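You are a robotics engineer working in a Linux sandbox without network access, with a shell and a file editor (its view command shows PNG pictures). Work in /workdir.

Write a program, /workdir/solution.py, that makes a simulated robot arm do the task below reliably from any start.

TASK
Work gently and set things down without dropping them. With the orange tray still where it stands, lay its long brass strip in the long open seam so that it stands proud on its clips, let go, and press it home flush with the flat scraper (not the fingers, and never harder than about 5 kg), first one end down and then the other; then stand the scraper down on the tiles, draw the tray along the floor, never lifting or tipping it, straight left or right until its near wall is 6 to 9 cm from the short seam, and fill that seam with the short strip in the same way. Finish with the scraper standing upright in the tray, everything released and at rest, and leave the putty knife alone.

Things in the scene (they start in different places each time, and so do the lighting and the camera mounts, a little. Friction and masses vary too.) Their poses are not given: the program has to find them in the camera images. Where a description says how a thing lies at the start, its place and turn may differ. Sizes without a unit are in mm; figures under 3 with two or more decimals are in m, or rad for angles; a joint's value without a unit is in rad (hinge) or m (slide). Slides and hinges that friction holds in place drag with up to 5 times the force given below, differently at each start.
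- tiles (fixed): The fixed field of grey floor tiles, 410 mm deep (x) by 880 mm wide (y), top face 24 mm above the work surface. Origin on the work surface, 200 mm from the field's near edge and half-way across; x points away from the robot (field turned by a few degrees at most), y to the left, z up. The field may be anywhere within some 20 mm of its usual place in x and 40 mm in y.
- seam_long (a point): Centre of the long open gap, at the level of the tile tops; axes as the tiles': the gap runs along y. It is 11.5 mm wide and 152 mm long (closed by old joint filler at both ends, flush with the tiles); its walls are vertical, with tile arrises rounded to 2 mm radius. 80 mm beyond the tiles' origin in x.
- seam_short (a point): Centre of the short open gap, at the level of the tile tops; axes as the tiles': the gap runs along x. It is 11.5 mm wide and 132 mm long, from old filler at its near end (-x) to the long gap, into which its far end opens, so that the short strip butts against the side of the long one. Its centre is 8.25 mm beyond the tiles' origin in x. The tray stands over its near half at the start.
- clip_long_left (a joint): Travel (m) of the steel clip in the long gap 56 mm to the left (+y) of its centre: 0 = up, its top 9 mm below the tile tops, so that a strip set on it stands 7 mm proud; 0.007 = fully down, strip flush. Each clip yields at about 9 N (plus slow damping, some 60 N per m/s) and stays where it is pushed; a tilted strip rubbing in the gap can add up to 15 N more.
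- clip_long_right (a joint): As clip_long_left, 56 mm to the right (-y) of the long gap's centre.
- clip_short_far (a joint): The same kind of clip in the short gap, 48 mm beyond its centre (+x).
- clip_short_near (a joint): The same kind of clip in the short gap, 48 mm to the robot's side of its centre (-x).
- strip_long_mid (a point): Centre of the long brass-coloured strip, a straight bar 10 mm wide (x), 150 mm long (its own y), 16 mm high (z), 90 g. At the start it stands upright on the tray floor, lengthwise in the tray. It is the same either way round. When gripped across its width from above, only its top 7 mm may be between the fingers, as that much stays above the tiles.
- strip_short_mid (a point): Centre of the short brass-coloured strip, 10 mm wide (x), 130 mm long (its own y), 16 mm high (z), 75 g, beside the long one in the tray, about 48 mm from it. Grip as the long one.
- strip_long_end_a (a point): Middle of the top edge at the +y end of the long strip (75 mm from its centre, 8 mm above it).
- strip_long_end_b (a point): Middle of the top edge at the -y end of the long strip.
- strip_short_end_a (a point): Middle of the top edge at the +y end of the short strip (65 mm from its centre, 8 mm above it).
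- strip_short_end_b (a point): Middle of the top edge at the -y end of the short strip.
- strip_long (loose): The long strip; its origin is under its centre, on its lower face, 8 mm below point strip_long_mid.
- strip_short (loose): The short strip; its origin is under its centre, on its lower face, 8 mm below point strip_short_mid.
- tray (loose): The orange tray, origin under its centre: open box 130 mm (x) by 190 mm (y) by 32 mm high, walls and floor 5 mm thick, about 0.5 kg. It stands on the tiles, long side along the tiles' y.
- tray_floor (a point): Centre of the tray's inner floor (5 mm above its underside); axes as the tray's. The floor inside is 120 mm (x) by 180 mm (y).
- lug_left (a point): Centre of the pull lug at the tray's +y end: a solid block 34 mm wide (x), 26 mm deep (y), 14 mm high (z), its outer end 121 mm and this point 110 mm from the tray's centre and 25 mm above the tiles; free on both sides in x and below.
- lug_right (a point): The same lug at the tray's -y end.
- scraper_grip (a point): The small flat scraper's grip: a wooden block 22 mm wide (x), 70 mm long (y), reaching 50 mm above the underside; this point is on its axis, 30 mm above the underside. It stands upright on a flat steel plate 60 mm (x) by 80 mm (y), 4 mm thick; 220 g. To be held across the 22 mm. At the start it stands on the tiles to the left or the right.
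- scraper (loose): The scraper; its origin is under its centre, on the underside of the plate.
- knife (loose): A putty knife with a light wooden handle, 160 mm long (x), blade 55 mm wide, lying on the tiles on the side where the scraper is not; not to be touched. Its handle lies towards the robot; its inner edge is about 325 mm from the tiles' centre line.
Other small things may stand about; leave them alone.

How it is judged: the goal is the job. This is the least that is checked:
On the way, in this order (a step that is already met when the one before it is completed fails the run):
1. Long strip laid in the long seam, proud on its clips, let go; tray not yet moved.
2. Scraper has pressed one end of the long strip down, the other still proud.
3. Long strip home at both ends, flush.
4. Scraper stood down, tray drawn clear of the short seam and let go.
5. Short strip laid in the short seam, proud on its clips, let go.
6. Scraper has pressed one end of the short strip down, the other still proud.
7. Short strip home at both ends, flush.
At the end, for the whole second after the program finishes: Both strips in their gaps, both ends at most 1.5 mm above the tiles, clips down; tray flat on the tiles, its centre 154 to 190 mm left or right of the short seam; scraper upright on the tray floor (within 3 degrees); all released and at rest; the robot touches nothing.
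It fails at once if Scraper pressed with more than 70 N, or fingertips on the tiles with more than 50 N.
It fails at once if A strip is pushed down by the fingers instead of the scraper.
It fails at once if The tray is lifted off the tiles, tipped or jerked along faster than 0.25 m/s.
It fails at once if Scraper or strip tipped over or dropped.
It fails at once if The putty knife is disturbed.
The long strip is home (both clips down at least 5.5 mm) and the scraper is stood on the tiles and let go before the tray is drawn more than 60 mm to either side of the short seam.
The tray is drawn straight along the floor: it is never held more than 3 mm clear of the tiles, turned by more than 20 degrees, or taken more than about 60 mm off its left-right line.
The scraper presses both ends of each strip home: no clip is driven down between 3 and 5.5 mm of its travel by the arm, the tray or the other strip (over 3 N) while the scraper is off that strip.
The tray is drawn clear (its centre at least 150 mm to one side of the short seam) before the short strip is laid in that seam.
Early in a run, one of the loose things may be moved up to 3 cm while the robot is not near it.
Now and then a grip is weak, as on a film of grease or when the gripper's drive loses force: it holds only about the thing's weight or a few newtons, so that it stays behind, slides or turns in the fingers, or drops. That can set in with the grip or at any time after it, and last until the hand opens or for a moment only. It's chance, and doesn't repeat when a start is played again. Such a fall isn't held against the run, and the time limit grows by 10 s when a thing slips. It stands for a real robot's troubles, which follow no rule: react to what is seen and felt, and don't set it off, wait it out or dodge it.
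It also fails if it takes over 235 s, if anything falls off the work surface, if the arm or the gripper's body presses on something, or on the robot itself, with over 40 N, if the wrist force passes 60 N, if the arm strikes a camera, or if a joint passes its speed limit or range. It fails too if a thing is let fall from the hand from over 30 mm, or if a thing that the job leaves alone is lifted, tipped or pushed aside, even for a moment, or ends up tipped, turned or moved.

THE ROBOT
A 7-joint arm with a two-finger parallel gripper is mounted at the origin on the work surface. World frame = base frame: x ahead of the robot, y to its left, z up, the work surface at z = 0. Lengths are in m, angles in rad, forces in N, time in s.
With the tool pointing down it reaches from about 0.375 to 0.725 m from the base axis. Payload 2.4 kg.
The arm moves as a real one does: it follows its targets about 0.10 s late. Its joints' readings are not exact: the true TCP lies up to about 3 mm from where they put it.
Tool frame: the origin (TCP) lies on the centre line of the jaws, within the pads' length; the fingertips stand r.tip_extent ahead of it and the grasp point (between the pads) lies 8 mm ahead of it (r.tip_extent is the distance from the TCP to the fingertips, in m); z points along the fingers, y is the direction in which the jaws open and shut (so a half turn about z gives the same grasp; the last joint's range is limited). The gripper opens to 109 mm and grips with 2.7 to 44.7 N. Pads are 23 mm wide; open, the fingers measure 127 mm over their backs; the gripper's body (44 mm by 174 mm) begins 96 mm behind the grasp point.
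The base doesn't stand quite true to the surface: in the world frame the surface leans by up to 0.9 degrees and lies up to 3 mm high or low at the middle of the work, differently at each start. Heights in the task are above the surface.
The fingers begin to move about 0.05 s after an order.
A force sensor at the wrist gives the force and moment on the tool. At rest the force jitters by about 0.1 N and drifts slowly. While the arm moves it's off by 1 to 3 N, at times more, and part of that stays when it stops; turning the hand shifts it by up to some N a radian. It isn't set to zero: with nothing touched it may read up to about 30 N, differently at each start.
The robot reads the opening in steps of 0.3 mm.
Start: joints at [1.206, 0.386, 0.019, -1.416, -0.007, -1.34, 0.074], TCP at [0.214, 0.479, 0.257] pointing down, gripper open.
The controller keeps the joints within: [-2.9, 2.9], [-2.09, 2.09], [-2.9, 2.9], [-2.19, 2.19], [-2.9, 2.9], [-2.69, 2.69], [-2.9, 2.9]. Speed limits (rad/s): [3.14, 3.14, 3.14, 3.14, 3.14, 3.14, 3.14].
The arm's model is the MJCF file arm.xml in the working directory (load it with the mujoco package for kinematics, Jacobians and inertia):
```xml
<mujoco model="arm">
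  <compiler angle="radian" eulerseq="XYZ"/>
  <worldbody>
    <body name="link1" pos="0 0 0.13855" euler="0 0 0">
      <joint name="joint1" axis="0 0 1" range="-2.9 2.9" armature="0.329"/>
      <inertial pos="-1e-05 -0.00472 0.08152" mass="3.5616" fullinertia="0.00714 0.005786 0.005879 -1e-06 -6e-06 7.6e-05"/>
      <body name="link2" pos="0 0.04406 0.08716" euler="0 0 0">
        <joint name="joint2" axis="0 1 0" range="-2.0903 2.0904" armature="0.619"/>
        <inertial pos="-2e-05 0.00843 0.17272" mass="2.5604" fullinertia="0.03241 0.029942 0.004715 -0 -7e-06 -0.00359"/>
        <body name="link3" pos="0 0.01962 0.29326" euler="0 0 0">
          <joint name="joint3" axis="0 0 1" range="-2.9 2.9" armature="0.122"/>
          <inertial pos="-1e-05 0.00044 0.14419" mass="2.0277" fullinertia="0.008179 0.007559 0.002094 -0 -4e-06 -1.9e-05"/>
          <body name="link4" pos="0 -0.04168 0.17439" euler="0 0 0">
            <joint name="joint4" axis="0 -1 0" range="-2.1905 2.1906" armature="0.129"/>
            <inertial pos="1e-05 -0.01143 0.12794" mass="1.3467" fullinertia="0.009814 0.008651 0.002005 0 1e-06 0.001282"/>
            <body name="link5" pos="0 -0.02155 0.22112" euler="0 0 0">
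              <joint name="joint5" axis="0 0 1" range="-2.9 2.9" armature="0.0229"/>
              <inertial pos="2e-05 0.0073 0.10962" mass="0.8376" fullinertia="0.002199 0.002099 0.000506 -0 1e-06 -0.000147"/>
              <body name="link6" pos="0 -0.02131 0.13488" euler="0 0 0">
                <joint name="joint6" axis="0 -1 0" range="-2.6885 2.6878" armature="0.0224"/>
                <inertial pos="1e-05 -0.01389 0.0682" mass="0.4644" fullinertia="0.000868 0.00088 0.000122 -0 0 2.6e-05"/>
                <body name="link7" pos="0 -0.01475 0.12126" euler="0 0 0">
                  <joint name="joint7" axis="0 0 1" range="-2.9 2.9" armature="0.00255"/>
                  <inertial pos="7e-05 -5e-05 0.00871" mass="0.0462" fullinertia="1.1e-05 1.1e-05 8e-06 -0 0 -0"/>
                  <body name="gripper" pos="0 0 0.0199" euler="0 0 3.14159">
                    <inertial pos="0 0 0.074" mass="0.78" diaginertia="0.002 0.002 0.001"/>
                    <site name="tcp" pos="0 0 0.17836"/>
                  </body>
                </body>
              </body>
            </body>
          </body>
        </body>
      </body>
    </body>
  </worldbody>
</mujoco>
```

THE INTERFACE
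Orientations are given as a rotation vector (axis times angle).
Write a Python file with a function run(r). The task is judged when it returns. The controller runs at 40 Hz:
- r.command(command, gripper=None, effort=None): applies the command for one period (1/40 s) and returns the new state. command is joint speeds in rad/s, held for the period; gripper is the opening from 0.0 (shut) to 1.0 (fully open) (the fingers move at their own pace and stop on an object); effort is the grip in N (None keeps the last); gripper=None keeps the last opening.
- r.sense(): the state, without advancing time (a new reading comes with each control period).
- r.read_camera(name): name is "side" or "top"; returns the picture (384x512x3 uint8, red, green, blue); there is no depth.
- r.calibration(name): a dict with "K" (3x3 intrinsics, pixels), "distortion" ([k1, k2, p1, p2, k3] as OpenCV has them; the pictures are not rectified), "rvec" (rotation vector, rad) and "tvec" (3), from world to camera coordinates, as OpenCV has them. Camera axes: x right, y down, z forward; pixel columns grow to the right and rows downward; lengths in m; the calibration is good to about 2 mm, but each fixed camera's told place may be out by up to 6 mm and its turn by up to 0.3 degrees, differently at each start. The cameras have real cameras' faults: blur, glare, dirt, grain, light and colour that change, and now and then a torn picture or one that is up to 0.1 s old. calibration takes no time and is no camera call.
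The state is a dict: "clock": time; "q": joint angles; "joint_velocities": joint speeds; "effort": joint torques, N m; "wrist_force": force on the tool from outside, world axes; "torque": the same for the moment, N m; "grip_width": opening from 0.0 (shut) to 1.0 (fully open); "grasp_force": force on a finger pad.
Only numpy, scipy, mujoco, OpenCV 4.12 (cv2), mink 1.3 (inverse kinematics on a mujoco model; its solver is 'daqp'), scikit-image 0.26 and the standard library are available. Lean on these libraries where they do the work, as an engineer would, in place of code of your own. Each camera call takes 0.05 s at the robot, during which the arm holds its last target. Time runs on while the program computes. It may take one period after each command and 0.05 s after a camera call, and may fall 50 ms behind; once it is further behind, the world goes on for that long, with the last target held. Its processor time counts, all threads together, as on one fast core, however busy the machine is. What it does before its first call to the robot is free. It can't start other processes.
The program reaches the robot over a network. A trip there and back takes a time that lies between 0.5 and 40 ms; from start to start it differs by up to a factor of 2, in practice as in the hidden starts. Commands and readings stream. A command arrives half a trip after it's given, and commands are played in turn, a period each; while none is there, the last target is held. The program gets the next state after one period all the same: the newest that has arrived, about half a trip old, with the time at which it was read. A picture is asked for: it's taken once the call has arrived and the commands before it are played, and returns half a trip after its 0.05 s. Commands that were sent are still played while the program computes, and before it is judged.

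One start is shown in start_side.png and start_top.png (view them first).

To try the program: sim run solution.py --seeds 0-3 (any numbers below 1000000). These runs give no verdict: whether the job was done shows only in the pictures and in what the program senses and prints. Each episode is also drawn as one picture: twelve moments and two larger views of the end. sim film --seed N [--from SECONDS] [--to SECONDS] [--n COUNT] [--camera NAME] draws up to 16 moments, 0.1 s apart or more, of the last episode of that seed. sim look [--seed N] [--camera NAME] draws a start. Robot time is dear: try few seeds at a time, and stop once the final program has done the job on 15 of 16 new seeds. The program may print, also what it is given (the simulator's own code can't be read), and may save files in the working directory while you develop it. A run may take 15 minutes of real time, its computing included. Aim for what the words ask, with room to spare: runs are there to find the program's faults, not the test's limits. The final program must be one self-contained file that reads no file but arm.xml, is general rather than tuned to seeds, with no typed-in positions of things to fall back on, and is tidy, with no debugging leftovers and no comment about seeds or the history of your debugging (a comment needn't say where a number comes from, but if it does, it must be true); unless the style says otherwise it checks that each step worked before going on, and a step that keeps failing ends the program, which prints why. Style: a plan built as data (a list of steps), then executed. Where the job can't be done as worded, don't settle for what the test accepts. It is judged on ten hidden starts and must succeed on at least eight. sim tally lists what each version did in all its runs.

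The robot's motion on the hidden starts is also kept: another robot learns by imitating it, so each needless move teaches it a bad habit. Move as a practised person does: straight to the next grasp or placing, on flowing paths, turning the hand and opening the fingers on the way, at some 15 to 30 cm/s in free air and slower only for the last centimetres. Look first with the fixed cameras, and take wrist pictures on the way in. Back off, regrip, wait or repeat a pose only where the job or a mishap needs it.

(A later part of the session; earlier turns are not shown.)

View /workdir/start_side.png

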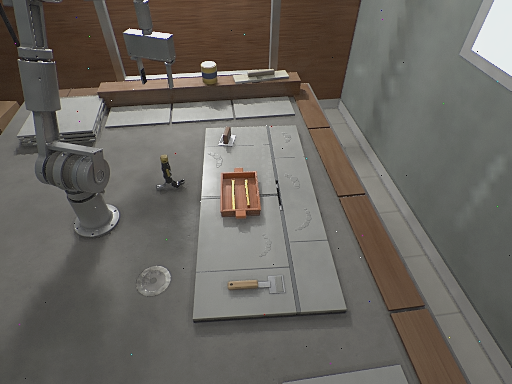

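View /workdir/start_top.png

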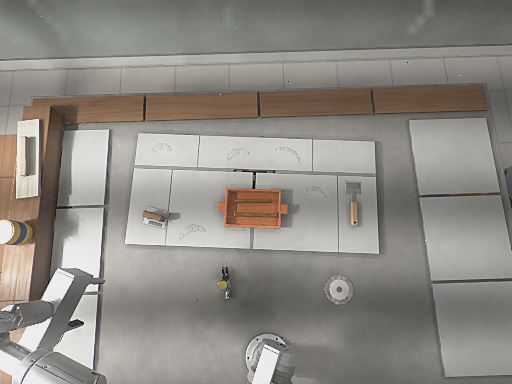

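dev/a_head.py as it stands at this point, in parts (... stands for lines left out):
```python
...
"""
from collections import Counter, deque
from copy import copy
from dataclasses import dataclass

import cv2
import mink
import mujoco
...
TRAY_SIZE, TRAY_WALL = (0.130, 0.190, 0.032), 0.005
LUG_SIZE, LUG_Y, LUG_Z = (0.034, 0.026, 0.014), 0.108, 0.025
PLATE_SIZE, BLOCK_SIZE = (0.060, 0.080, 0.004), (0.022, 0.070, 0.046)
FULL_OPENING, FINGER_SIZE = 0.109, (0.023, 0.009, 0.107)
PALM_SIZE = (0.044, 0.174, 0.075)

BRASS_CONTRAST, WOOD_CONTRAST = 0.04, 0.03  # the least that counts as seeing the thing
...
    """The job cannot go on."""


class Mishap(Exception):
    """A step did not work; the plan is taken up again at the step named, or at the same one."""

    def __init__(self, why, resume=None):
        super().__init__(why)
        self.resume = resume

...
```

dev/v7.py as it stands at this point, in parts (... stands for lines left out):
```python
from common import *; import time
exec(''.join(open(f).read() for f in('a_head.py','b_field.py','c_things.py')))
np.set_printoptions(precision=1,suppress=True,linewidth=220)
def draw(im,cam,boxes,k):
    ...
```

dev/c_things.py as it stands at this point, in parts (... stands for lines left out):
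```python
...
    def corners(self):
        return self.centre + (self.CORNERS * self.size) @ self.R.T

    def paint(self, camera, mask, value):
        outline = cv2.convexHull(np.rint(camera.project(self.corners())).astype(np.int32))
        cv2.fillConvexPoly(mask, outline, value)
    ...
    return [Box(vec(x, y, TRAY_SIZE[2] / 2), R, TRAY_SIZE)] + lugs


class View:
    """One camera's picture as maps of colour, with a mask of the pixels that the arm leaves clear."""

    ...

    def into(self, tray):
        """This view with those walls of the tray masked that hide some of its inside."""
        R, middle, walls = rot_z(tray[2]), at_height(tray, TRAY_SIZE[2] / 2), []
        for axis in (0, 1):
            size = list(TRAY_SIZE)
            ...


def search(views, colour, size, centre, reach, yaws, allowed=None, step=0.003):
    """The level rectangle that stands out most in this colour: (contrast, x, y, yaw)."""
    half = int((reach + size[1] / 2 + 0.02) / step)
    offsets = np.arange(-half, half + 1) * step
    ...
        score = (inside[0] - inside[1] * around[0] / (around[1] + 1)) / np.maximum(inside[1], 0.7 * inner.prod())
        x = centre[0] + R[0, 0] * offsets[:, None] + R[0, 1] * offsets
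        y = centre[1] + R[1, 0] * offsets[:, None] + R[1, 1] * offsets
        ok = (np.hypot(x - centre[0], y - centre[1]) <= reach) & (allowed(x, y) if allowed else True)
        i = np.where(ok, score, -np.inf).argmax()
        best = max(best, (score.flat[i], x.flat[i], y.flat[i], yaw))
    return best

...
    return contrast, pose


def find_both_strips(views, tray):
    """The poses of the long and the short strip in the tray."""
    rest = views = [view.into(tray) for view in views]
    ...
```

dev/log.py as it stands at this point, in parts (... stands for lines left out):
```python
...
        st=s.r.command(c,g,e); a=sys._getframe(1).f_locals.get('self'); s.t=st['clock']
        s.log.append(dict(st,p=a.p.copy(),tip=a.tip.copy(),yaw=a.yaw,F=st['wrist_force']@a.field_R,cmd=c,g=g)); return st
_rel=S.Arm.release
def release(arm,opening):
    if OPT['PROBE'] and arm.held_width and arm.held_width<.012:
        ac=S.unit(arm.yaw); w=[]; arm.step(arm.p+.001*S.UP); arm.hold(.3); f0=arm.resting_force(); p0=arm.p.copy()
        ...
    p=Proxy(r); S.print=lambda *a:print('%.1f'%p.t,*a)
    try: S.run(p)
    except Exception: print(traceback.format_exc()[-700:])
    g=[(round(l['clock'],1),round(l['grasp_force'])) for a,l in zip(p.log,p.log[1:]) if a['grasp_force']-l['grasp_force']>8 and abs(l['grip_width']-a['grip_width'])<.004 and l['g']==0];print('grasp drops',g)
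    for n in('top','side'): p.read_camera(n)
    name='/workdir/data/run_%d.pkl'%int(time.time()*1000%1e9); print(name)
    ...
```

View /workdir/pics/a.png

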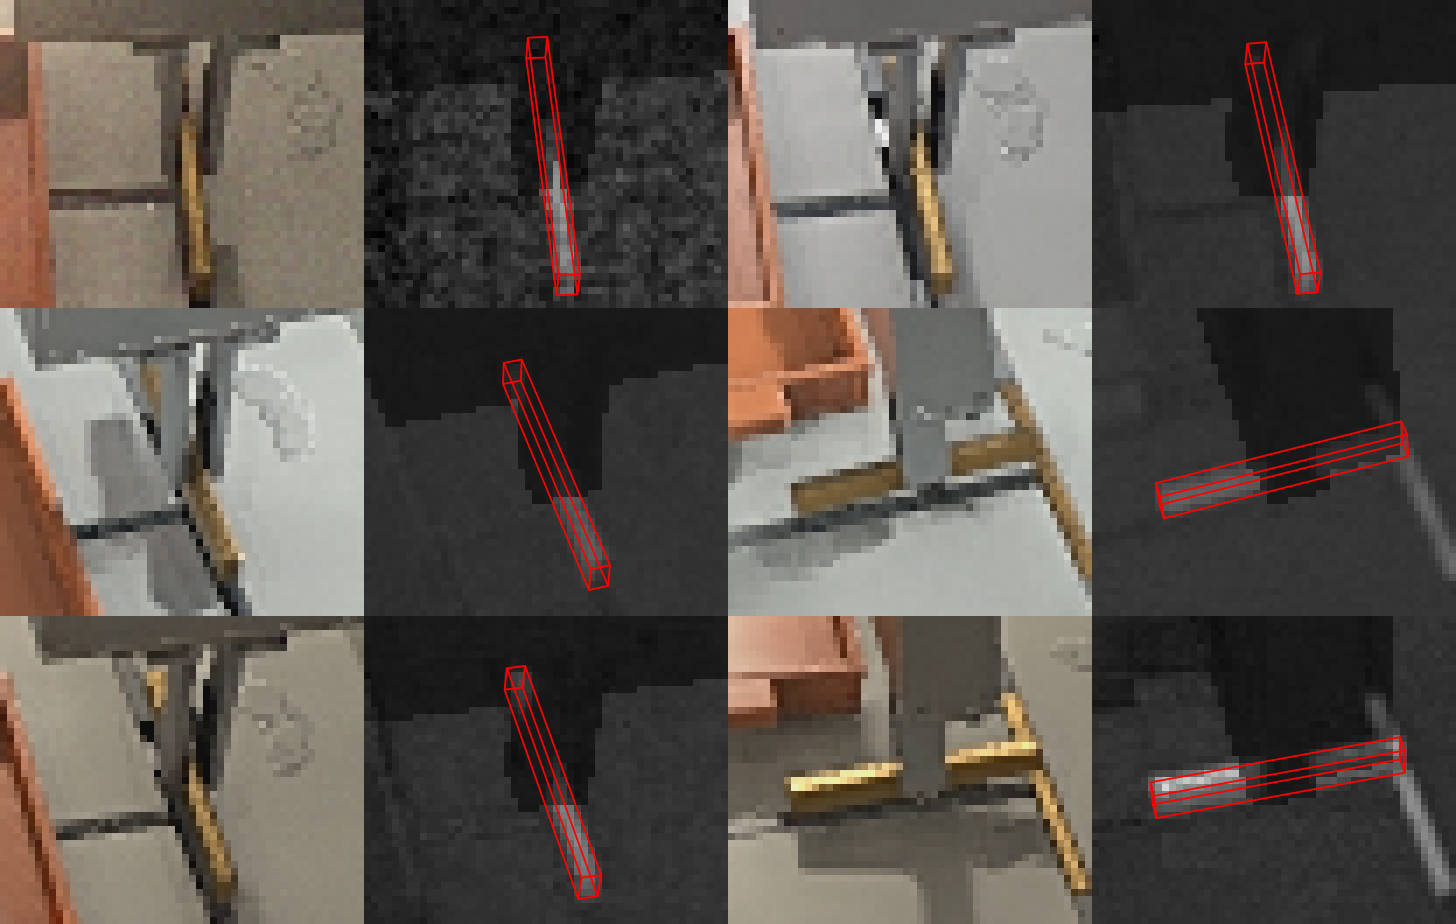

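```bash
cd /workdir/dev; cat > v8.py <<'E'
from held import *
for n,k,cam,im,clear,exp,true in cases():
    clear=cv2.dilate(clear,np.ones((5,5),np.uint8))
    v=View(cam,im,clear); t=cam.sample(im,grid(np.arange(-.19,.2,.02),np.arange(-.42,.42,.02),0)).reshape(-1,3); r,g,b=cv2.split(im/np.median(t,0).astype(np.float32))
    v.maps.update(rb=r-b,gb=g-b,rg=r-g,nb=(r+g-2*b)/(r+g+b+.2),nbr=(g-.32*r-.68*b)/(r+g+b+.2))
    print(n,[(c,round(float(fit([v],c,strip_shape,true,(.005,.005,0,0,0,0))[0][k]-true[k])*1e3,2)) for c in('brass','rb','gb','rg','nb','nbr')])
# channel alignment on the grey joints
for d in caps()[:5]:
  for c in('top','side'):
    im=np.mean(d[c],0).astype(np.float32); out=[]
    for ch in(0,2):
        P=im[120:300,190:330]; gy,gx=np.gradient(P[...,1]); lap=P[...,1]-cv2.blur(P[...,1],(7,7)); e=P[...,ch]-P[...,1]; m=cv2.dilate((P[...,0]-P[...,2]>25).astype(np.uint8),np.ones((13,13)))==0
        e=e-cv2.blur(e,(7,7)); out+=list(np.linalg.lstsq(np.c_[gx[m],gy[m],lap[m]],e[m],rcond=None)[0][:2])
    print(c,np.array(out))
E
python v8.py
```

```text
long [('brass', -0.94), ('rb', -0.65), ('gb', -0.83), ('rg', -0.25), ('nb', 0.06), ('nbr', -0.78)]
long [('brass', -1.2), ('rb', -1.07), ('gb', -1.14), ('rg', -0.9), ('nb', -0.29), ('nbr', -1.11)]
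long [('brass', -0.14), ('rb', 0.79), ('gb', 0.47), ('rg', 1.05), ('nb', -1.13), ('nbr', -1.87)]
short [('brass', 2.53), ('rb', 2.14), ('gb', 2.32), ('rg', 1.88), ('nb', 1.92), ('nbr', 2.18)]
long [('brass', -1.17), ('rb', -0.9), ('gb', -1.04), ('rg', -0.64), ('nb', 0.44), ('nbr', -1.88)]
short [('brass', 0.96), ('rb', 1.2), ('gb', 0.94), ('rg', 4.19), ('nb', 3.81), ('nbr', 4.14)]
top [-0.    0.    0.01 -0.01]
side [ 0.    0.   -0.   -0.03]
top [ 0.    0.    0.01 -0.  ]
side [-0.    0.   -0.01 -0.01]
top [-0.    0.    0.    0.01]
side [ 0.    0.01 -0.02 -0.04]
top [ 0.    0.    0.01 -0.  ]
side [-0.    0.    0.01 -0.01]
top [ 0.   -0.01 -0.   -0.01]
side [-0.   -0.    0.02  0.01]
```

```bash
cd /workdir/dev; python - <<'E'
s=open('a_head.py').read()
a=s.index('class Mishap')
s=s[:a]+'''class Mishap(Exception):
    """A step did not work, but may be tried again."""


'''
s=s.replace("from dataclasses import dataclass\n","from dataclasses import dataclass\nfrom typing import Callable\n")
s=s.replace("FULL_OPENING,","KNIFE_Y = 0.325\nFULL_OPENING,")
open('a_head.py','w').write(s)

s=open('c_things.py').read()
s=s.replace('''    def paint(self''','''    def distance(self, points):
        """How far points are from the box, seen from above."""
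        local = (points[..., :2] - self.centre[:2]) @ self.R[:2, :2]
        return np.linalg.norm(np.maximum(np.abs(local) - np.divide(self.size[:2], 2), 0), axis=-1)

    def paint(self''')
s=s.replace('''class View:''','''def tray_walls(x, y, yaw):
    """Each wall of the tray, with its outward direction."""
    R, walls = rot_z(yaw), []
    for axis in (0, 1):
        size = tuple(TRAY_WALL if i == axis else s for i, s in enumerate(TRAY_SIZE))
        for outward in (R[:, axis], -R[:, axis]):
            centre = vec(x, y, TRAY_SIZE[2] / 2) + outward * (TRAY_SIZE[axis] - TRAY_WALL) / 2
            walls.append((Box(centre, R, size), outward))
    return walls


def clearance(boxes, points):
    return np.min([box.distance(points) for box in boxes], 0)


class View:''')
a=s.index('        R, middle, walls ='); b=s.index('    def plan')
s=s[:a]+'''        return self.without([wall for wall, outward in tray_walls(*tray)
                             if (self.camera.centre - wall.centre) @ outward > 0], 0)

'''+s[b:]
s=s.replace('''        ok = (np.hypot(x - centre[0], y - centre[1]) <= reach) & (allowed(x, y) if allowed else True)
        i = np.where(ok, score, -np.inf).argmax()
        best = max(best, (score.flat[i], x.flat[i], y.flat[i], yaw))''','''        away = np.hypot(x - centre[0], y - centre[1]) / reach
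        score = np.where((away <= 1) & (allowed(x, y) if allowed else True), score * (1 - 0.2 * away), -np.inf)
        i = score.argmax()
        best = max(best, (score.flat[i], x.flat[i], y.flat[i], yaw))''')
s=s.replace('"""The level rectangle that stands out most in this colour: (contrast, x, y, yaw)."""','"""The level rectangle that stands out most in this colour, the nearer of equals: (contrast, x, y, yaw)."""')
s=s.replace('''def find_both_strips''','''def find_lost_strip(views, length, near):
    """(contrast, pose) of a strip that may lie anyhow around this place."""
    _, x, y, yaw = search(views, "brass", (STRIP_WIDTH, length), at_height(near, 0.018), 0.16,
                          near_yaws(0, 90, 4), lambda x, y: np.abs(y) < KNIFE_Y - 0.03)
    pose, contrast = (x, y, 0.010, yaw, 0, length), 0
    for _ in range(3):
        pose, contrast = fit(views, "brass", strip_shape, pose, (0.006, 0.006, 0.006, 0.05, 0.1, 0))
    return contrast, pose


def find_both_strips''')
open('c_things.py','w').write(s)

s=open('d_arm.py').read()
s=s.replace('''        self.opening, self.effort, self.held_width = None, None, None
''','''        self.opening, self.effort = None, None
        self.held_width, self.firm_force, self.weak = None, None, False  # of the grip, while there is one
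''')
s=s.replace('''            raise Slip("it slipped out of the fingers")
''','''            raise Mishap("it slipped out of the fingers")
        if self.held_width and self.state["grasp_force"] < self.firm_force:
            self.weak, self.effort = True, FULL_EFFORT
''')
a=s.index('    def nearest_yaw'); b=s.index('    def glide')
s=s[:a]+'''    def best_yaw(self, *stops):
        """The heading for the first of some stops (heading, place): of the half turns that the last
        joint can reach, the one that makes for the least turning over them all."""
        def options(heading, place):
            x, y, _ = self.field_R @ at_height(place, 0) + self.field_origin
            neutral = np.arctan2(y, x) - np.arctan2(self.field_R[1, 0], self.field_R[0, 0]) - np.pi / 2
            return [h for h in wrap_half(heading) + np.pi * np.arange(-2, 2) if abs(h - neutral) < 2.65]
        routes = product(*(options(*stop) for stop in stops))
        return min(routes, key=lambda route: np.abs(np.diff([self.yaw, *route])).sum())[0]

'''+s[b:]
a=s.index('        progress = np.interp'); b=s.index('    def resting_force')
s=s[:a]+'''        clock, pace, before, was_weak = 0.0, 1.0, self.force, self.weak
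        while clock < ticks:
            if self.weak and not was_weak:
                pace -= 0.15
                if pace <= 0:
                    raise Mishap("the grip went weak")
            clock += pace
            at = np.interp(clock / ticks * times[-1], times, s)
            u = np.interp(at, s, share)
            self.yaw = yaw0 + u * (yaw - yaw0)
            if opening is not None and at >= clear:
                self.opening = opening
            self.step(np.array([np.interp(at, s, column) for column in path.T]),
                      Rotation.from_rotvec(tilt0 + u * (tilt - tilt0)).as_matrix() @ hand(self.yaw))
            if at < 0.008:
                before = self.force
            elif np.linalg.norm(np.array(self.forces)[-2:] - before, axis=1).min() > 12:
                self.step(self.tips[-4])
                self.hold(0.2)
                raise Mishap("the hand met something on its way")

'''+s[b:]
s=s.replace("and the fingers go to the opening on the way, but not within `clear` of either end.","and the fingers go to the opening on the way, but not within `clear` of either end.\n        It brakes if the grip goes weak, and stops if it meets something.")
a=s.index('    def ease_off'); b=s.index('    def release')
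s=s[:a]+'''    def ease_off(self, free):
        """Stop pushing down: rise until the force is back near what it was in free air."""
        self.step(at_height(self.p, max(self.p[2], self.tip[2] - 0.004)))
        for _ in range(20):
            if self.force[2] - free[2] < 3 or self.p[2] > self.tip[2] + 0.0012:
                break
            self.step(self.p + UP * 0.035 * DT)

    def grip(self, width, effort):
        """Shut the fingers on a thing of this width; if the grip feels weak, take a fresh one."""
        for _ in range(3):
            self.opening, self.effort, widths = 0.0, effort, []
            while len(widths) < 60 and (len(widths) < 8 or widths[-4] - widths[-1] > 0.0002):
                self.step()
                widths.append(self.width)
            if abs(self.width - width) > 0.0035:
                raise Mishap(f"the fingers shut to {self.width * 1000:.0f} mm, not {width * 1000:.0f}")
            if self.state["grasp_force"] > 0.8 * effort:
                self.held_width, self.firm_force = self.width, 0.8 * effort
                return
            print("weak at grip", self.state["grasp_force"])
            self.release(width + 0.014)
        raise Mishap("the grip stays weak")

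    def require_firm(self):
        if self.weak:
            raise Mishap("the grip went weak")

'''+s[b:]
s=s.replace("self.opening, self.held_width = opening, None","self.opening, self.held_width, self.weak = opening, None, False")
s=s.replace("(0.08, 0.10, 0.10, 0.085, 0.07, 0.06, 0.05)","(0.08, 0.10, 0.10, 0.085, 0.065, 0.05, 0.035)").replace("np.add(PALM_SIZE, 0.02)","np.add(PALM_SIZE, 0.008)")
open('d_arm.py','w').write(s)
s=open('a_head.py').read().replace("from typing","from itertools import product\nfrom typing").replace("PALM_SIZE = (0.044, 0.174, 0.075)","PALM_SIZE, FULL_EFFORT = (0.044, 0.174, 0.075), 44.7");open('a_head.py','w').write(s)

s=open('e_job.py').read()
s=s[:s.index('# ---------------------------------------------------------------- the job')]
s=s.replace('''    BEARING = 3.0 ''','''    INSET = 0.008   # how far short of the gap's end the strip is dipped in
    BEARING = 3.0 ''')
s=s.replace('''            miss = entry - self.edge
''','''            if depth < 0.001:
                self.arm.require_firm()
            miss = entry - self.edge
''')
s=s.replace("self.step(across=0.010 * np.sign(sweep), down=0.004 * (2.0 - self.felt[2]))","self.step(-0.001, 0.010 * np.sign(sweep), 0.004 * (2.0 - self.felt[2]))")
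s=s.replace('''            if (self.edge - start) @ self.along > 0.018:
''','''            slid = (self.edge - start) @ self.along
            if self.arm.weak and slid > self.INSET + 0.005:
                return  # the fingers slide on the strip instead of being stopped with it
            if slid > self.INSET + 0.016:
''').replace("self.step(along=0.012)","self.step(along=0.014)")
s=s.replace('''            if height < -0.003:
                break''','''            if height < -0.003:
                break''')
open('e_fit.py','w').write(s)
E
cat > f_job.py <<'E'
# ---------------------------------------------------------------- the job

SCRAPER, TRAY = "scraper", "tray"


class Job:
    """What is known of the scene, and the skills that the plan is made of.
    A strip goes by the seam that it is meant for."""

    STRIP_OPENING, SCRAPER_OPENING, LUG_OPENING = 0.032, 0.046, 0.060
    BITE = 0.006        # how much of a strip's height is between the fingers
    PRESS_LIMIT = 42.0  # N
    TRAY_STOP = 0.172   # the tray's centre from the short seam: its wall is then 7 to 8 cm from it

    def __init__(self, r):
        self.r = r
        model = mujoco.MjModel.from_xml_path("arm.xml")
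        told = {}
        for name in ("top", "side"):
            c = r.calibration(name)
            told[name] = Camera(np.array(c["K"]), Rotation.from_rotvec(c["rvec"]).as_matrix(), np.array(c["tvec"]))
        images = {name: self.picture(name, 3) for name in told}
        field_R, field_origin, self.cameras = register(told, images)
        self.arm = Arm(r, model, field_R, field_origin)
        self.shift = np.zeros(3)  # from where the cameras see a thing to where the joints find it
        self.touches = []         # (x, y, height of the tiles as the joints read it)
        self.done = set()         # names of the plan's steps
        self.handling = None      # the thing last reached for
        self.at_hand = False      # whether it stands between the open fingers
        self.seen_clearly = set() # things surveyed since they last moved
        self.doubted = None       # a strip that may not be on its clips after all
        self.laid, self.pressed = set(), set()
        self.bite, self.bite_is_sure = self.BITE, True

        views = [self.view(name, images[name]) for name in told]
        self.tray = find_tray(views, np.add(SHORT.centre, (-SHORT.gap_length / 2, 0, 0)))
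        self.strips = find_both_strips(views, self.tray)
        self.scraper = self.scraper_in(views, [vec(0, s * 0.3, 0) for s in (1, -1)], 0.24)
        self.side = np.sign(self.scraper[1])  # the knife lies on the other one

    # -- seeing

    def picture(self, name, frames):
        return np.median([self.r.read_camera(name) for _ in range(frames)], 0).astype(np.float32)

    def view(self, name, image):
        camera = self.cameras[name]
        return View(camera, image, self.arm.shadow(camera, image.shape[:2]))

    def look(self, frames=1, names=("top", "side")):
        return [self.view(name, self.picture(name, frames)) for name in names]

    def scraper_in(self, views, places, reach):
        def allowed(x, y):
            return (x > FIELD_X[0]) & (x < FIELD_X[1]) & (np.abs(y) < FIELD_HALF_Y)
        views = [view.without([box for box, _ in tray_walls(*self.tray)] + tray_shape(*self.tray), 2) for view in views]
        contrast, pose = max((find_scraper(views, place, reach, allowed) for place in places), key=lambda f: f[0])
        if contrast < WOOD_CONTRAST:
            raise Mishap("the scraper is not to be seen")
        return pose

    def strip_in(self, views, seam):
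        old = self.strips[seam]
        contrast, pose = find_strip([view.into(self.tray) for view in views], seam.strip_length, old[:3], 0.033,
                                    near_yaws(old[3], 12, 3))
        return pose if contrast > BRASS_CONTRAST / 2 else old

    def move_tray(self, pose):
        """The tray has moved, and the strips in it with it."""
        turn = pose[2] - self.tray[2]
        for strip in self.strips.values():
            if self.floor_at(strip):
                strip[:2] = pose[:2] + rot_z(turn)[:2, :2] @ (strip[:2] - self.tray[:2])
                strip[3] += turn
        self.tray = pose

    def look_again(self, thing):
        """See whether a thing is still where it was. If it seems to have moved, look harder."""
        for frames in (1, 3):
            views = self.look(frames)
            if thing == SCRAPER:
                moves = [(self.scraper, self.scraper_in(views, [self.scraper], 0.045))]
            else:
                tray = find_tray(views, self.tray)
                print("tray", (tray - self.tray) * 1e3)
                if np.linalg.norm(tray[:2] - self.tray[:2]) > 0.004:
                    if frames == 1:
                        continue
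                    self.move_tray(tray)
                moves = [(self.strips[thing], self.strip_in(views, thing))]
            old, new = moves[0]
            print("again", frames, (new - old)[:4] * 1e3)
            if np.linalg.norm(new[:2] - old[:2]) < 0.003 and abs(wrap_half(new[3] - old[3])) < 0.06:
                return
            if frames > 1:
                old[:] = new

    # -- from what is seen to where the hand must go

    def level(self, point):
        """Height of the tiles here as the joints read it, and its uncertainty, from the touches so far."""
        def covariance(a, b):
            apart = np.linalg.norm(a[:, None] - b, axis=2)
            return 0.004 ** 2 + 0.006 ** 2 * a @ b.T + 0.0005 ** 2 * np.exp(-(apart / 0.15) ** 2)
        here, known = np.array([point[:2]]), np.reshape(self.touches, (-1, 3))
        link = covariance(here, known[:, :2])[0]
        weights = np.linalg.solve(covariance(known[:, :2], known[:, :2]) + 0.0003 ** 2 * np.eye(len(known)), link)
        return weights @ known[:, 2], np.sqrt(covariance(here, here)[0, 0] - weights @ link)

    def spot(self, point, height):
        """Where the fingertips must go to be this high over a point that the cameras see."""
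        return at_height(point, height + self.level(point)[0]) + self.shift

    def here(self):
        """The fingertips' place as the cameras would see it, and their height over the tiles."""
        return self.arm.tip - self.shift - UP * self.level(self.arm.tip)[0]

    def note_level(self, tip_height):
        """The fingertips touch at what should be this height. Tells whether that is believable."""
        believable = abs(self.here()[2] - tip_height) < 0.001 + 3 * self.level(self.arm.tip)[1]
        print("level", (self.here()[2] - tip_height) * 1e3, believable)
        if believable:
            self.touches.append((*self.arm.tip[:2], self.arm.tip[2] - tip_height))
        return believable

    def floor_at(self, point):
        """Height of what a thing here stands on: the tray's floor or the tiles."""
        return TRAY_WALL if tray_shape(*self.tray)[0].distance(np.asarray(point)) == 0 else 0.0

    def go_over(self, goal, height, via=(), **how):
        """Rise to a height over the tiles, cross, and come down to the goal."""
        start = self.arm.p
        z = height + max(self.level(start)[0], self.level(goal)[0])
        self.arm.glide([at_height(start, max(z, start[2])), *(at_height(v + self.shift, z) for v in via),
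                        at_height(goal, max(z, goal[2])), goal], **how)

    def clear_place(self, near, size, yaw, thing):
        """The nearest place on the tiles where this thing, of this size, is in nothing's way."""
        obstacles = tray_shape(*self.tray)
        obstacles += [Box(np.array(s.centre), rot_z(s.heading), (s.gap_length, GAP_WIDTH, 0)) for s in (LONG, SHORT)
                      if len({(s, 1), (s, -1)} & self.pressed) < 2]
        if thing != SCRAPER:
            obstacles.append(Box(self.scraper[:3], rot_z(self.scraper[3]), PLATE_SIZE))
        outline = grid(np.linspace(-0.5, 0.5, 7) * size[0], np.linspace(-0.5, 0.5, 11) * size[1], 0).reshape(-1, 3)
        offsets = np.arange(-0.2, 0.201, 0.01)
        places = at_height(near, 0) + grid(offsets, offsets, 0).reshape(-1, 3)
        points = places[:, None] + outline @ rot_z(yaw).T
        x, y = points[..., 0], points[..., 1] * self.side
        free = ((clearance(obstacles, points) > 0.012) & (x > FIELD_X[0]) & (x < FIELD_X[1] - 0.03)
                & (y < FIELD_HALF_Y) & (y > 0.05 - KNIFE_Y)).all(1)
        return places[np.where(free, np.linalg.norm(places - at_height(near, 0), axis=1), np.inf).argmin()]

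    # -- strips

    def opening_for(self, seam):
        """As wide as the room beside the strip allows the fingers."""
        pose = self.strips[seam]
        obstacles = [wall for wall, _ in tray_walls(*self.tray)] + tray_shape(*self.tray)[1:]
        obstacles += [strip_shape(*other)[0] for s, other in self.strips.items() if s != seam and s not in self.laid]
        room = clearance(obstacles, pose[:3] + np.outer((-0.01, 0, 0.01), unit(pose[3] + np.pi / 2))).min()
        return float(np.clip(room - FINGER_SIZE[1] + STRIP_WIDTH / 2, 0.015, self.STRIP_OPENING))

    def take_strip(self, seam):
        arm, pose, self.handling = self.arm, self.strips[seam], seam
        yaw = arm.best_yaw((pose[3], pose), (seam.heading + np.pi / 2, seam.centre))
        if not self.at_hand and seam not in self.seen_clearly:
            self.go_over(self.spot(pose, 0.052), 0.09, yaw=yaw, opening=self.opening_for(seam), clear=0.02, radius=0.08)
            arm.hold(0.075)
            self.look_again(seam)
            yaw += wrap_half(pose[3] - yaw)
        floor, grip_height = self.floor_at(pose), pose[2] + STRIP_HEIGHT / 2 - self.BITE
        self.bite_is_sure = pose[4] == 0
        feel_floor = self.bite_is_sure and self.level(pose)[1] > 0.001
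        goal = self.spot(pose, floor + 0.009 if feel_floor else grip_height)
        how = dict(yaw=yaw, tilt=unit(pose[3]) * pose[4], opening=self.opening_for(seam), end_speed=0.02 * feel_floor)
        if self.at_hand:
            arm.glide([goal], **how)
        elif seam in self.seen_clearly:
            self.go_over(goal, 0.075, clear=0.045, **how)
        else:
            arm.glide([self.spot(pose, 0.038), goal], speed=0.08, radius=0.008, **how)
        self.at_hand = False
        self.seen_clearly.discard(seam)
        if feel_floor:
            free = arm.touch(-UP, 0.02, 0.02)
            if free is None or not self.note_level(floor):
                raise Mishap("the fingers did not find the floor beside the strip")
            arm.ease_off(free)
            arm.glide([self.spot(pose, grip_height)])
        arm.settle(0.0007, 0.4)
        arm.grip(STRIP_WIDTH, 32)
        self.bite = pose[2] + STRIP_HEIGHT / 2 - self.here()[2]

    def lay_strip(self, seam):
        """Dip one end into the gap, slide it up to the filler, then lower the other end."""
        arm, along, across = self.arm, unit(seam.heading), unit(seam.heading + np.pi / 2)
        under, dip = STRIP_HEIGHT - self.bite, 0.009 / seam.strip_length
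        turn = Rotation.from_rotvec(across * dip).as_matrix()
        lead = seam.strip_length / 2 * along - under * UP  # from the fingertips to the leading lower edge
        entry = seam.centre + (seam.gap_length / 2 - Fitting.INSET) * along
        # Slowly enough that a strip which falls from the fingers does not roll over.
        self.go_over(self.spot(entry, 0.008) - turn @ lead, 0.046 + under, speed=0.16, clear=0.035, radius=0.025,
                     yaw=arm.best_yaw((seam.heading + np.pi / 2, entry)), tilt=across * dip)
        arm.settle(0.001, 0.4)
        arm.require_firm()

        views = self.look(3, ("side",))
        middle = self.here() + turn @ UP * (STRIP_HEIGHT / 2 - under)
        seen = expected = np.r_[middle, seam.heading + np.pi / 2, dip, seam.strip_length]
        if seam is SHORT:
            views = [view.without(strip_shape(*self.strips[LONG]), 0) for view in views]
        for _ in range(2):
            seen, contrast = fit(views, "brass", strip_shape, seen, (0.004, 0.004, 0, 0, 0, 0))
        error = (seen - expected)[:3] * (contrast > BRASS_CONTRAST / 2)
        DBG.append([seam.name, expected, arm.tip.copy(), views, seen, self.shift.copy()])
        print("held", error * 1e3, contrast)
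        self.shift -= across * (error @ across)

        fitting = Fitting(arm, seam, lead + along * (error @ along), dip)
        fitting.dip_in(self.spot(entry, 0))
        start = arm.tip.copy()
        fitting.butt()
        print("slid", (arm.tip - start) * 1e3)
        fitting.lower(self.spot(seam.centre, under - CLIP_DEPTH)[2])
        print("seated", (arm.tip - self.spot(seam.centre, under - CLIP_DEPTH)) * 1e3, fitting.felt)
        if arm.weak:
            arm.release(0.024)
            raise Mishap("the grip went weak in the gap, so the strip must be looked at")
        self.shift += across * ((self.here() - seam.centre) @ across)
        if self.bite_is_sure:
            self.note_level(under - CLIP_DEPTH)
        arm.release(0.024)
        self.mark_laid(seam)

    def mark_laid(self, seam):
        self.laid.add(seam)
        self.strips[seam] = np.r_[seam.centre[:2], -STRIP_HEIGHT / 2 + CLIP_TRAVEL, seam.heading + np.pi / 2, 0,
                                  seam.strip_length]

    # -- the scraper

    def take_scraper(self, seam):
        """Grip it with the fingertips down on its plate, so that they bear on the plate in pressing."""
        arm, self.handling = self.arm, SCRAPER
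        if not self.at_hand and SCRAPER not in self.seen_clearly:
            self.look_again(SCRAPER)
        self.seen_clearly.discard(SCRAPER)
        pose = self.scraper
        plate, margin = self.floor_at(pose) + PLATE_SIZE[2], 0.002 + 2.5 * self.level(pose)[1]
        if not self.at_hand:
            self.go_over(self.spot(pose, plate + margin), 0.09, opening=self.SCRAPER_OPENING, end_speed=0.018,
                         yaw=arm.best_yaw((pose[3], pose), (seam.heading, seam.centre)), clear=0.04, radius=0.035)
        self.at_hand = False
        free = arm.touch(-UP, self.here()[2] - plate + margin + 0.002, 0.018)
        if free is None or not self.note_level(plate):
            raise Mishap("the fingers did not come down on the scraper's plate")
        arm.ease_off(free)
        arm.grip(BLOCK_SIZE[0], 40)

    def carry_scraper(self, place, height, **how):
        """Carry it low, round the tray where there is a way, and bring its plate to this height."""
        start, tray = at_height(self.here(), 0), tray_shape(*self.tray)
        corners = [at_height(self.tray, 0) + rot_z(self.tray[2]) @ vec(a * 0.125, b * 0.165, 0)
                   for a in (1, -1) for b in (1, -1)]

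        def is_open(via):
            stops = [start, *via, at_height(place, 0)]
            way = np.vstack([np.linspace(a, b, 25) for a, b in zip(stops, stops[1:])])
            room = clearance(tray, way)
            return room.min() > max(min(0.058, room[0] - 0.002, room[-1] - 0.002), 0.04)

        corners.sort(key=lambda c: np.linalg.norm(c - start) + np.linalg.norm(c[:2] - place[:2]))
        ways = [via for via in [[]] + [[corner] for corner in corners] if is_open(via)]
        self.go_over(self.spot(place, height + PLATE_SIZE[2]), PLATE_SIZE[2] + (0.02 if ways else 0.046),
                     ways[0] if ways else (), end_speed=0.015, radius=0.05 if ways else 0.018, clear=0.01, **how)
        self.arm.require_firm()

    def press(self, seam, end):
        """Press one end of a strip down until its clip bottoms."""
        arm, across = self.arm, unit(seam.heading + np.pi / 2)
        place = seam.centre + end * (seam.clip + 0.013) * unit(seam.heading)
        place = max((place + across * d for d in (0, 0.005, -0.005, 0.01, -0.01, 0.015, -0.015)),
                    key=lambda p: min(clearance(tray_shape(*self.tray), p), PLATE_SIZE[1] / 2 + 0.008))
        self.carry_scraper(place, CLIP_TRAVEL + 0.004, yaw=arm.best_yaw((seam.heading, place)))

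        def proud():
            return self.here()[2] - PLATE_SIZE[2]

        free = arm.touch(-UP, proud() + 0.002, 0.015)
        print("press contact", proud() * 1e3)
        if free is None or proud() > CLIP_TRAVEL + 0.0025:
            self.doubted = None if arm.weak else seam
            raise Mishap(f"the scraper does not meet the {seam.name} strip at the height it should")
        # While the other end is up, the plate's inner edge rides on the sloping strip.
        home = 0.0009 if (seam, -end) in self.pressed else 0.002
        heights, push = deque([np.inf] * 6, maxlen=6), 0.0
        while push < self.PRESS_LIMIT and proud() > -0.004:
            arm.step(arm.p - UP * (0.015 if push < 32 else 0.006) * DT)
            heights.append(proud())
            push = arm.force[2] - free[2]
            if heights[-1] < home and heights[0] - heights[-1] < 0.0004 and push > 18:
                break
        print("pressed", heights[-1] * 1e3, push)
        arm.ease_off(free)
        if not -0.003 < heights[-1] < home:
            self.doubted = None if arm.weak else seam
            raise Mishap(f"the {seam.name} strip's end did not go home")
        self.pressed.add((seam, end))
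        if arm.weak:
            print("The grip went weak in pressing; taking a fresh one.")
            arm.release(BLOCK_SIZE[0] + 0.014)
            arm.grip(BLOCK_SIZE[0], 40)

    def stand_scraper(self, place):
        arm, floor = self.arm, self.floor_at(place)
        self.carry_scraper(place, floor + 0.004)
        free = arm.touch(-UP, 0.011, 0.015)
        if free is None or not self.note_level(floor + PLATE_SIZE[2]):
            raise Mishap("the scraper did not come down flat")
        arm.ease_off(free)
        self.scraper = np.r_[self.here()[:2], floor, arm.yaw]
        self.seen_clearly.add(SCRAPER)
        arm.release(self.SCRAPER_OPENING)

    def park_scraper(self):
        """Stand it beyond the long strip's end, on the side away from which the tray will be drawn."""
        self.stand_scraper(self.clear_place(vec(LONG_SEAM_X, -self.side * 0.135, 0), PLATE_SIZE, self.arm.yaw, SCRAPER))

    def stow_scraper(self):
        self.stand_scraper(at_height(self.tray, 0))
        self.arm.glide([self.arm.p + 0.08 * UP])

    # -- the tray

    def draw_tray(self):
        """Pull it by the lug that is away from the knife, following the floor with no force up or down."""
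        arm, self.handling = self.arm, TRAY
        if not self.at_hand:
            self.look_again(SHORT)
            self.seen_clearly.add(SHORT)
            lug = at_height(self.tray, 0) + self.side * (LUG_Y + 0.007) * unit(self.tray[2] + np.pi / 2)
            self.go_over(self.spot(lug, 0.014), 0.085, yaw=arm.best_yaw((self.tray[2], lug)),
                         opening=self.LUG_OPENING, clear=0.04, radius=0.035)
            arm.settle(0.001, 0.3)
        self.at_hand = False
        free = arm.resting_force()
        arm.grip(LUG_SIZE[0], 30)
        start, way = arm.p, vec(0, self.side * self.TRAY_STOP - self.tray[1], 0)
        way[2] = self.level(start + way)[0] - self.level(start)[0]
        duration = max(1.5 * np.linalg.norm(way) / 0.14, 0.6)
        clock, pace, give, pulled = 0.0, 1.0, 0.0, self.tray.copy()
        try:
            while clock < duration + 0.1 and pace > 0:
                clock, pace = clock + pace * DT, pace - 0.2 * arm.weak
                give += 0.002 * DT * (arm.force - free)[2]
                arm.step(start + way * smooth_step(clock / duration) + give * UP)
                if np.linalg.norm(arm.force - free) > 25:
                    raise Mishap("the tray is caught on something")
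        finally:
            pulled[:2] += (arm.p - start)[:2]
            self.move_tray(pulled)
        slipped = arm.weak
        arm.release(self.LUG_OPENING)
        seen = find_tray(self.look(), self.tray)
        print("drawn", (seen - self.tray) * 1e3, seen[1])
        if slipped or np.linalg.norm(seen[:2] - self.tray[:2]) > 0.004:
            seen = find_tray(self.look(3), self.tray)
            self.at_hand = np.linalg.norm(seen[:2] - self.tray[:2]) < 0.006
            self.move_tray(seen)
        if abs(self.tray[1] - self.side * self.TRAY_STOP) > 0.008:
            raise Mishap("the tray has not come far enough")
        self.at_hand = False

    # -- after a mishap

    def recover(self):
        """Get the hand empty, and find out where the thing it was handling is now."""
        arm, thing = self.arm, self.handling
        if arm.held_width and thing != TRAY:
            self.put_down(thing)
        elif not self.at_hand:
            arm.release(max(arm.width + 0.01, self.LUG_OPENING if thing == TRAY else 0.024))
        if self.doubted or not self.at_hand:
            self.survey([thing] * (thing is not None) + [self.doubted] * (self.doubted is not None))
            self.doubted = None

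    def put_down(self, thing):
        """Set what is held down on the nearest clear floor, and let go."""
        arm, here, is_scraper = self.arm, self.here(), thing == SCRAPER
        size = PLATE_SIZE if is_scraper else (0.03, thing.strip_length)
        under = PLATE_SIZE[2] if is_scraper else STRIP_HEIGHT - self.bite
        places = [self.clear_place(here, size, arm.yaw, thing)]
        if is_scraper and SHORT in self.laid:
            places.append(at_height(self.tray, 0))
        elif not is_scraper and abs(wrap_half(arm.yaw - self.strips[thing][3])) < 0.06 and self.strips[thing][4] == 0:
            places.append(at_height(self.strips[thing], 0))
        place = min(places, key=lambda p: np.linalg.norm(p[:2] - here[:2]))
        floor, arm.weak = self.floor_at(place), True
        if np.linalg.norm(place[:2] - here[:2]) > 0.008:
            arm.glide([at_height(arm.p, max(arm.p[2], self.spot(here, under + 0.012)[2])),
                       self.spot(place, max(here[2], under + 0.012))], speed=0.1, radius=0.01)
        else:
            arm.glide([arm.p], speed=0.05)
        free = arm.touch(-UP, self.here()[2] - floor + 0.002, 0.03, 1.0)
        if free is not None:
            arm.ease_off(free)
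        here = self.here()
        self.at_hand = abs(here[2] - floor - under) < (0.008 if is_scraper else 0.003)
        print("put down", here * 1e3, self.at_hand)
        if is_scraper:
            self.scraper = np.r_[here[:2], floor, arm.yaw]
        else:
            self.strips[thing] = np.r_[here[:2], floor + STRIP_HEIGHT / 2, arm.yaw, 0, thing.strip_length]
        arm.release(self.SCRAPER_OPENING if is_scraper else self.opening_for(thing))

    def survey(self, things):
        """Take the hand out of the cameras' way and find these things afresh."""
        arm, self.at_hand = self.arm, False
        near = self.lost_at = self.here() if self.lost_at is None else self.lost_at
        aside = vec(np.clip(near[0], -0.05, 0.05), near[1] + (0.22 if near[1] < 0.15 else -0.24), 0)
        self.go_over(self.spot(aside, 0.11), 0.11, clear=0.03)
        arm.hold(0.1)
        views = self.look(3)
        self.move_tray(find_tray(views, self.tray))
        for thing in things:
            if thing == SCRAPER:
                self.scraper = self.scraper_in(views, [near], 0.14)
            elif thing != TRAY:
                self.find_strip_again(views, thing, thing.centre if thing in self.laid else near)
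            self.seen_clearly.add(thing)
        self.lost_at = None

    def find_strip_again(self, views, seam, near):
        other = strip_shape(*self.strips[SHORT if seam is LONG else LONG])
        contrast, pose = find_lost_strip([view.without(other) for view in views], seam.strip_length, near)
        print("lost strip", pose * 1e3, contrast)
        if contrast < BRASS_CONTRAST:
            raise Mishap(f"the {seam.name} strip is not to be seen")
        offset, standing = rot_z(-seam.heading) @ (pose[:3] - seam.centre), self.floor_at(pose) + STRIP_HEIGHT / 2
        in_line = abs(offset[0]) < 0.005 and abs(offset[1]) < 0.003 and abs(np.cos(pose[3] - seam.heading)) < 0.04
        if in_line and pose[2] + abs(pose[4]) * seam.strip_length / 2 < 0.0035:
            self.mark_laid(seam)
            return
        self.laid.discard(seam)
        if abs(pose[4]) < 0.03 and pose[2] < standing - 0.004:
            raise Failure(f"the {seam.name} strip has fallen on its side, and the hand cannot stand it up")
        if abs(pose[4]) < 0.03 and pose[2] < standing + 0.004:
            pose[2], pose[4] = standing, 0
        self.strips[seam] = pose


# ---------------------------------------------------------------- the plan

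@dataclass
class Step:
    name: str
    skill: Callable
    args: tuple = ()
    needless: Callable = None  # tells when there is nothing left for the step to do; by default, once it has worked


def make_plan(job):
    def fill(seam, first_end, finish):
        def laid():
            return seam in job.laid
        return [
            Step(f"take the {seam.name} strip", job.take_strip, (seam,), laid),
            Step(f"lay the {seam.name} strip", job.lay_strip, (seam,), laid),
            Step(f"take the scraper for the {seam.name} strip", job.take_scraper, (seam,),
                 lambda: finish.name in job.done),
            Step(f"press one end of the {seam.name} strip", job.press, (seam, first_end),
                 lambda: (seam, first_end) in job.pressed),
            Step(f"press the other end of the {seam.name} strip", job.press, (seam, -first_end),
                 lambda: (seam, -first_end) in job.pressed),
            finish,
        ]

    return [
        *fill(LONG, -job.side, Step("stand the scraper on the tiles", job.park_scraper)),
        Step("draw the tray aside", job.draw_tray),
        *fill(SHORT, -1, Step("stand the scraper in the tray", job.stow_scraper)),
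    ]


def execute(job, plan, tries=4):
    """Work through the plan. After a mishap, recover and go through it again for what is left."""
    mishaps, step = Counter(), None
    while True:
        try:
            if step:
                job.recover()
            for step in plan:
                if not (step.needless() if step.needless else step.name in job.done):
                    step.skill(*step.args)
                    job.done.add(step.name)
            return
        except Mishap as mishap:
            mishaps[step.name] += 1
            print(f"Could not {step.name}: {mishap}.")
            if mishaps[step.name] >= tries:
                raise Failure(f"could not {step.name} in {tries} tries") from mishap


DBG = []


def run(r):
    try:
        job = Job(r)
        execute(job, make_plan(job))
        print("Done.")
    except (Failure, Mishap) as why:
        print(f"Stopped: {why}.")
E
sed -i 's/        self.doubted = None       # a strip/        self.lost_at = None       # where the hand was when it lost track of it\n&/' f_job.py
sed -i 's/e_job.py/e_fit.py f_job.py/' build.sh; sh build.sh
python - <<'E'
s=open('log.py').read()
s=s.replace("g=[(round(l['clock'],1),round(l['grasp_force'])) for a,l in zip(p.log,p.log[1:]) if a['grasp_force']-l['grasp_force']>8 and abs(l['grip_width']-a['grip_width'])<.004 and l['g']==0];print('grasp drops',g)","g=[(round(l['clock'],1),[round(k['grasp_force']) for k in p.log[i+1:i+26:3]]) for i,(a,l) in enumerate(zip(p.log,p.log[1:])) if l['weak'] and not a['weak']];print('weak',g)").replace("cmd=c,","cmd=c,weak=a.weak,")
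open('log.py','w').write(s)
E
cd ..; sim run dev/log.py --seeds 5-8
```

```text
seed 5: ran (58.98 s, 0.36 s of it while the program computed)
  peaks (forces smoothed over 0.04 s; joint_speed as a share of its limit): {'wrist_N': 31.99, 'joint_speed': 0.64}
  printed:
    3.4 tray [-1.18  0.82 -1.67]
    3.4 again 1 [ 0.8  -1.42  0.   -3.79]
    4.9 level -1.336509414198289 True
    8.0 held [-0.47 -0.4   0.  ] 0.12194473431941537
    9.2 dipped [-0.32  0.04 -3.35] [] [0.05 0.15 0.22]
    9.9 slid [-0.37 -7.7  -0.76]
    11.5 seated [-1.02 -0.34 -0.55] [-1.12  1.95  4.92]
    11.5 level -0.5543557782714007 True
    14.3 TRUTH long play 1.66 vision error -1.38 prior error -0.92
    14.5 again 1 [-0.03  0.69  0.   -2.6 ]
    17.6 level 0.4203818212073921 True
    19.9 press contact 7.0099776250732155
    20.7 pressed 0.6451218677956307 25.39434763993181
    22.4 press contact 6.956884594766694
    23.1 pressed -0.09753244731503874 21.92565689425316
    24.6 level 0.022293455878740626 True
    24.9 tray [ 0.49 -0.48  0.38]
    24.9 again 1 [ 1.18 -0.79  0.    1.29]
    30.3 drawn [1.32 0.39 9.93] -0.17160945727016702
    35.0 held [0.64 0.32 0.  ] 0.12828253560845992
    36.2 dipped [ 0.02  0.02 -3.31] [] [0.16 0.   0.11]
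    37.0 slid [-7.82  0.18 -0.26]
    38.6 seated [-1.22  1.13 -0.08] [0.1  0.33 7.28]
    38.6 level -0.08641383467992764 True
    42.3 TRUTH short play 1.42 vision error 0.85 prior error 0.53
    44.3 Could not take the scraper for the short strip: the hand met something on its way.
    48.5 level -0.07759322452107961 True
    51.1 press contact 7.115881385454914
    51.8 pressed 1.1533282171335892 26.377530589574842
    53.4 press contact 6.964344808733361
    54.0 pressed 0.09299937523257924 29.76619397250069
    56.3 level 0.18703212672029934 True
    57.5 Done.
    weak []
    /workdir/data/run_221532708.pkl
seed 6: ran (55.8 s, 0.38 s of it while the program computed)
  peaks (forces smoothed over 0.04 s; joint_speed as a share of its limit): {'wrist_N': 28.87, 'joint_speed': 0.63}
  printed:
    3.3 tray [-0.34 -1.29  2.27]
    3.3 again 1 [-0.36 -0.04  0.   -6.12]
    4.6 level 0.6273184017966471 True
    7.8 held [-0.67  2.42  0.  ] 0.10467725414018356
    9.0 dipped [-0.92 -0.16 -3.4 ] [] [-1.27  0.24  0.8 ]
    9.6 slid [-0.7  -5.75 -1.4 ]
    11.2 seated [-2.61 -1.42 -0.94] [-0.56  1.39  3.69]
    11.2 level -0.9406322799503776 True
    14.7 TRUTH long play 0.98 vision error -2.28 prior error -1.61
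    14.9 again 1 [-0.21  0.45  0.    4.88]
    17.9 level 0.2671996638841474 True
    20.4 press contact 6.87433430603962
    21.2 pressed 0.6436003313607273 29.577929055837632
    23.0 press contact 6.928903474189547
    23.7 pressed -0.12239882029162555 21.72634064197588
    25.1 level -0.09195545279718116 True
    25.5 tray [ 0.19 -0.63 -1.02]
    25.5 again 1 [-0.02 -0.08  0.   -1.01]
    31.0 drawn [ 1.63 -1.8  13.88] -0.17379582241535735
    35.7 held [-5.07  4.4   0.  ] 0.1029016704383799
    37.0 dipped [ 0.57  0.47 -3.35] [] [-0.34  1.    0.64]
    37.8 slid [-8.89  1.01 -0.54]
    39.3 seated [ 4.07  1.56 -0.07] [-0.04  1.17  8.52]
    39.3 level -0.05819273315798819 True
    42.9 TRUTH short play 0.28 vision error 1.40 prior error -3.00
    45.3 level -0.01562787640528758 True
    47.9 press contact 7.132494084815321
    48.6 pressed 1.1769272258576255 25.786583926862072
    50.3 press contact 6.835184055754265
    50.9 pressed 0.07752889256215037 28.875515489465396
    53.1 level 0.24827615446611911 True
    54.3 Done.
    weak []
    /workdir/data/run_221529118.pkl
seed 7: ran (56.38 s, 0.65 s of it while the program computed)
  peaks (forces smoothed over 0.04 s; joint_speed as a share of its limit): {'wrist_N': 25.98, 'joint_speed': 0.61}
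  printed:
    3.4 tray [ 0.35 -1.19 -8.02]
    3.4 again 1 [  1.62  -6.41   0.   -31.15]
    3.4 tray [  0.75  -1.37 -12.27]
    3.4 again 3 [  3.13  -1.38   0.   -53.59]
    5.0 level 0.5254767896064614 True
    7.9 held [-0.76  1.54  0.  ] 0.08318494599671453
    9.1 dipped [-0.78 -0.35 -3.31] [] [-1.05  0.08  0.03]
    9.8 slid [-0.6  -6.29 -1.74]
    11.3 seated [-1.15 -1.28 -0.2 ] [-0.08  1.01  3.26]
    11.3 level -0.1981823390330658 True
    14.2 TRUTH long play 1.28 vision error -1.02 prior error -0.26
    14.4 again 1 [ 0.01  0.01  0.   -1.11]
    17.4 level 0.4891313663249923 True
    20.1 press contact 7.050735657012024
    21.0 pressed 0.5877894803182228 27.823764566721994
    22.7 press contact 6.984573803754689
    23.5 pressed -0.12454567091580229 20.08149376027118
    24.9 level 0.026599602596907683 True
    25.3 tray [ 0.5  -1.28 -6.72]
    25.3 again 1 [-0.1  -0.3   0.    1.83]
    30.8 drawn [ 2.07  1.79 10.74] -0.1702068019753273
    33.4 Could not lay the short strip: the grip went weak.
    33.4 Could not lay the short strip: it slipped out of the fingers.
    35.5 lost strip [ -88.68 -172.53    9.55   16.34  -34.9   130.  ] 0.15813575668018426
    40.5 held [3.74 7.06 0.  ] 0.12470219772215094
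    41.8 dipped [ 0.09 -0.01 -3.35] [] [ 0.16  0.24 -0.1 ]
    43.5 Could not lay the short strip: the strip did not meet the end of the gap.
    45.0 put down [-11.24  40.01   6.59] False
    49.7 TRUTH short play 7.13 vision error 36.31 prior error 29.25
    51.8 lost strip [   -9.72    32.       5.75 -1580.24    53.5    130.  ] 0.13041301099912883
    54.9 Could not lay the short strip: the grip went weak.
    54.9 Stopped: could not lay the short strip in 4 tries.
    weak [(33.3, [6, 2, 0, 0, 0, 0, 0, 0, 0]), (43.5, [32, 32, 32, 32, 32, 32, 32, 32, 32]), (54.8, [8, 2])]
    /workdir/data/run_221535286.pkl
seed 8: ran (63.88 s, 0.35 s of it while the program computed)
  peaks (forces smoothed over 0.04 s; joint_speed as a share of its limit): {'wrist_N': 31.2, 'joint_speed': 0.63}
  printed:
    3.3 tray [-0.15 -1.53 -2.78]
    3.3 again 1 [-0.34 -1.46  0.   -1.62]
    4.8 level -1.7719597366244133 True
    7.9 held [-2.22 -0.41  0.  ] 0.06223183983526036
    9.5 SWEEP 0.002237519651568924 [0.16 0.35 3.52]
    9.6 dipped [-2.22  2.44 -3.43] [np.float64(-0.004), np.float64(0.007), np.float64(-0.008)] [-0.69  1.02  0.41]
    10.2 slid [ 1.28 -8.13  0.51]
    11.9 seated [-2.1   1.65 -0.04] [-0.2   1.17  3.57]
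    11.9 level -0.03941251207366554 True
    15.4 TRUTH long play 1.13 vision error -2.16 prior error 0.05
    15.6 again 1 [-0.01 -0.15  0.   -0.7 ]
    19.1 level 0.11987867610705524 True
    22.1 press contact 7.109490869170185
    22.9 pressed 0.46932455653961835 25.95928922665322
    24.6 press contact 6.997241123866915
    25.4 pressed -0.003210655249219485 19.38417400210301
    26.8 level -0.009194075538963668 True
    27.2 tray [ 0.07 -1.76 -3.17]
    27.2 again 1 [ 0.04 -0.26  0.    0.31]
    32.6 drawn [1.39 0.52 6.47] -0.1714821201383281
    37.2 held [ 4.03 -3.68  0.  ] 0.09586100504232652
    38.5 dipped [ 0.05 -0.03 -3.41] [] [0.1  0.05 0.27]
    39.3 slid [-9.09 -0.03 -0.23]
    40.9 seated [-5.49  0.56 -0.19] [0.07 0.83 7.65]
    40.9 level -0.18410542357406334 True
    44.3 TRUTH short play 0.77 vision error 0.52 prior error 4.21
    46.3 Could not take the scraper for the short strip: the hand met something on its way.
    50.5 level -0.017831839985448655 True
    51.9 Could not press one end of the short strip: the grip went weak.
    53.1 put down [79.71 68.27  8.21] True
    53.9 level 0.04023610319468275 True
    55.9 press contact 7.08485070233773
    56.6 pressed 1.139328557863646 24.0018556476077
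    58.3 press contact 6.974648233836523
    58.9 pressed 0.0335379610844665 26.219174622350078
    61.2 level 0.1576039862267696 True
    62.4 Done.
    weak [(51.8, [21, 45, 45, 45, 45, 45, 45, 45, 45])]
    /workdir/data/run_221537942.pkl
seed 5 drawn, picture: /workdir/pics/film_23_5.png
seed 6 drawn, picture: /workdir/pics/film_23_6.png
seed 7 drawn, picture: /workdir/pics/film_23_7.png
seed 8 drawn, picture: /workdir/pics/film_23_8.png
4 run
```

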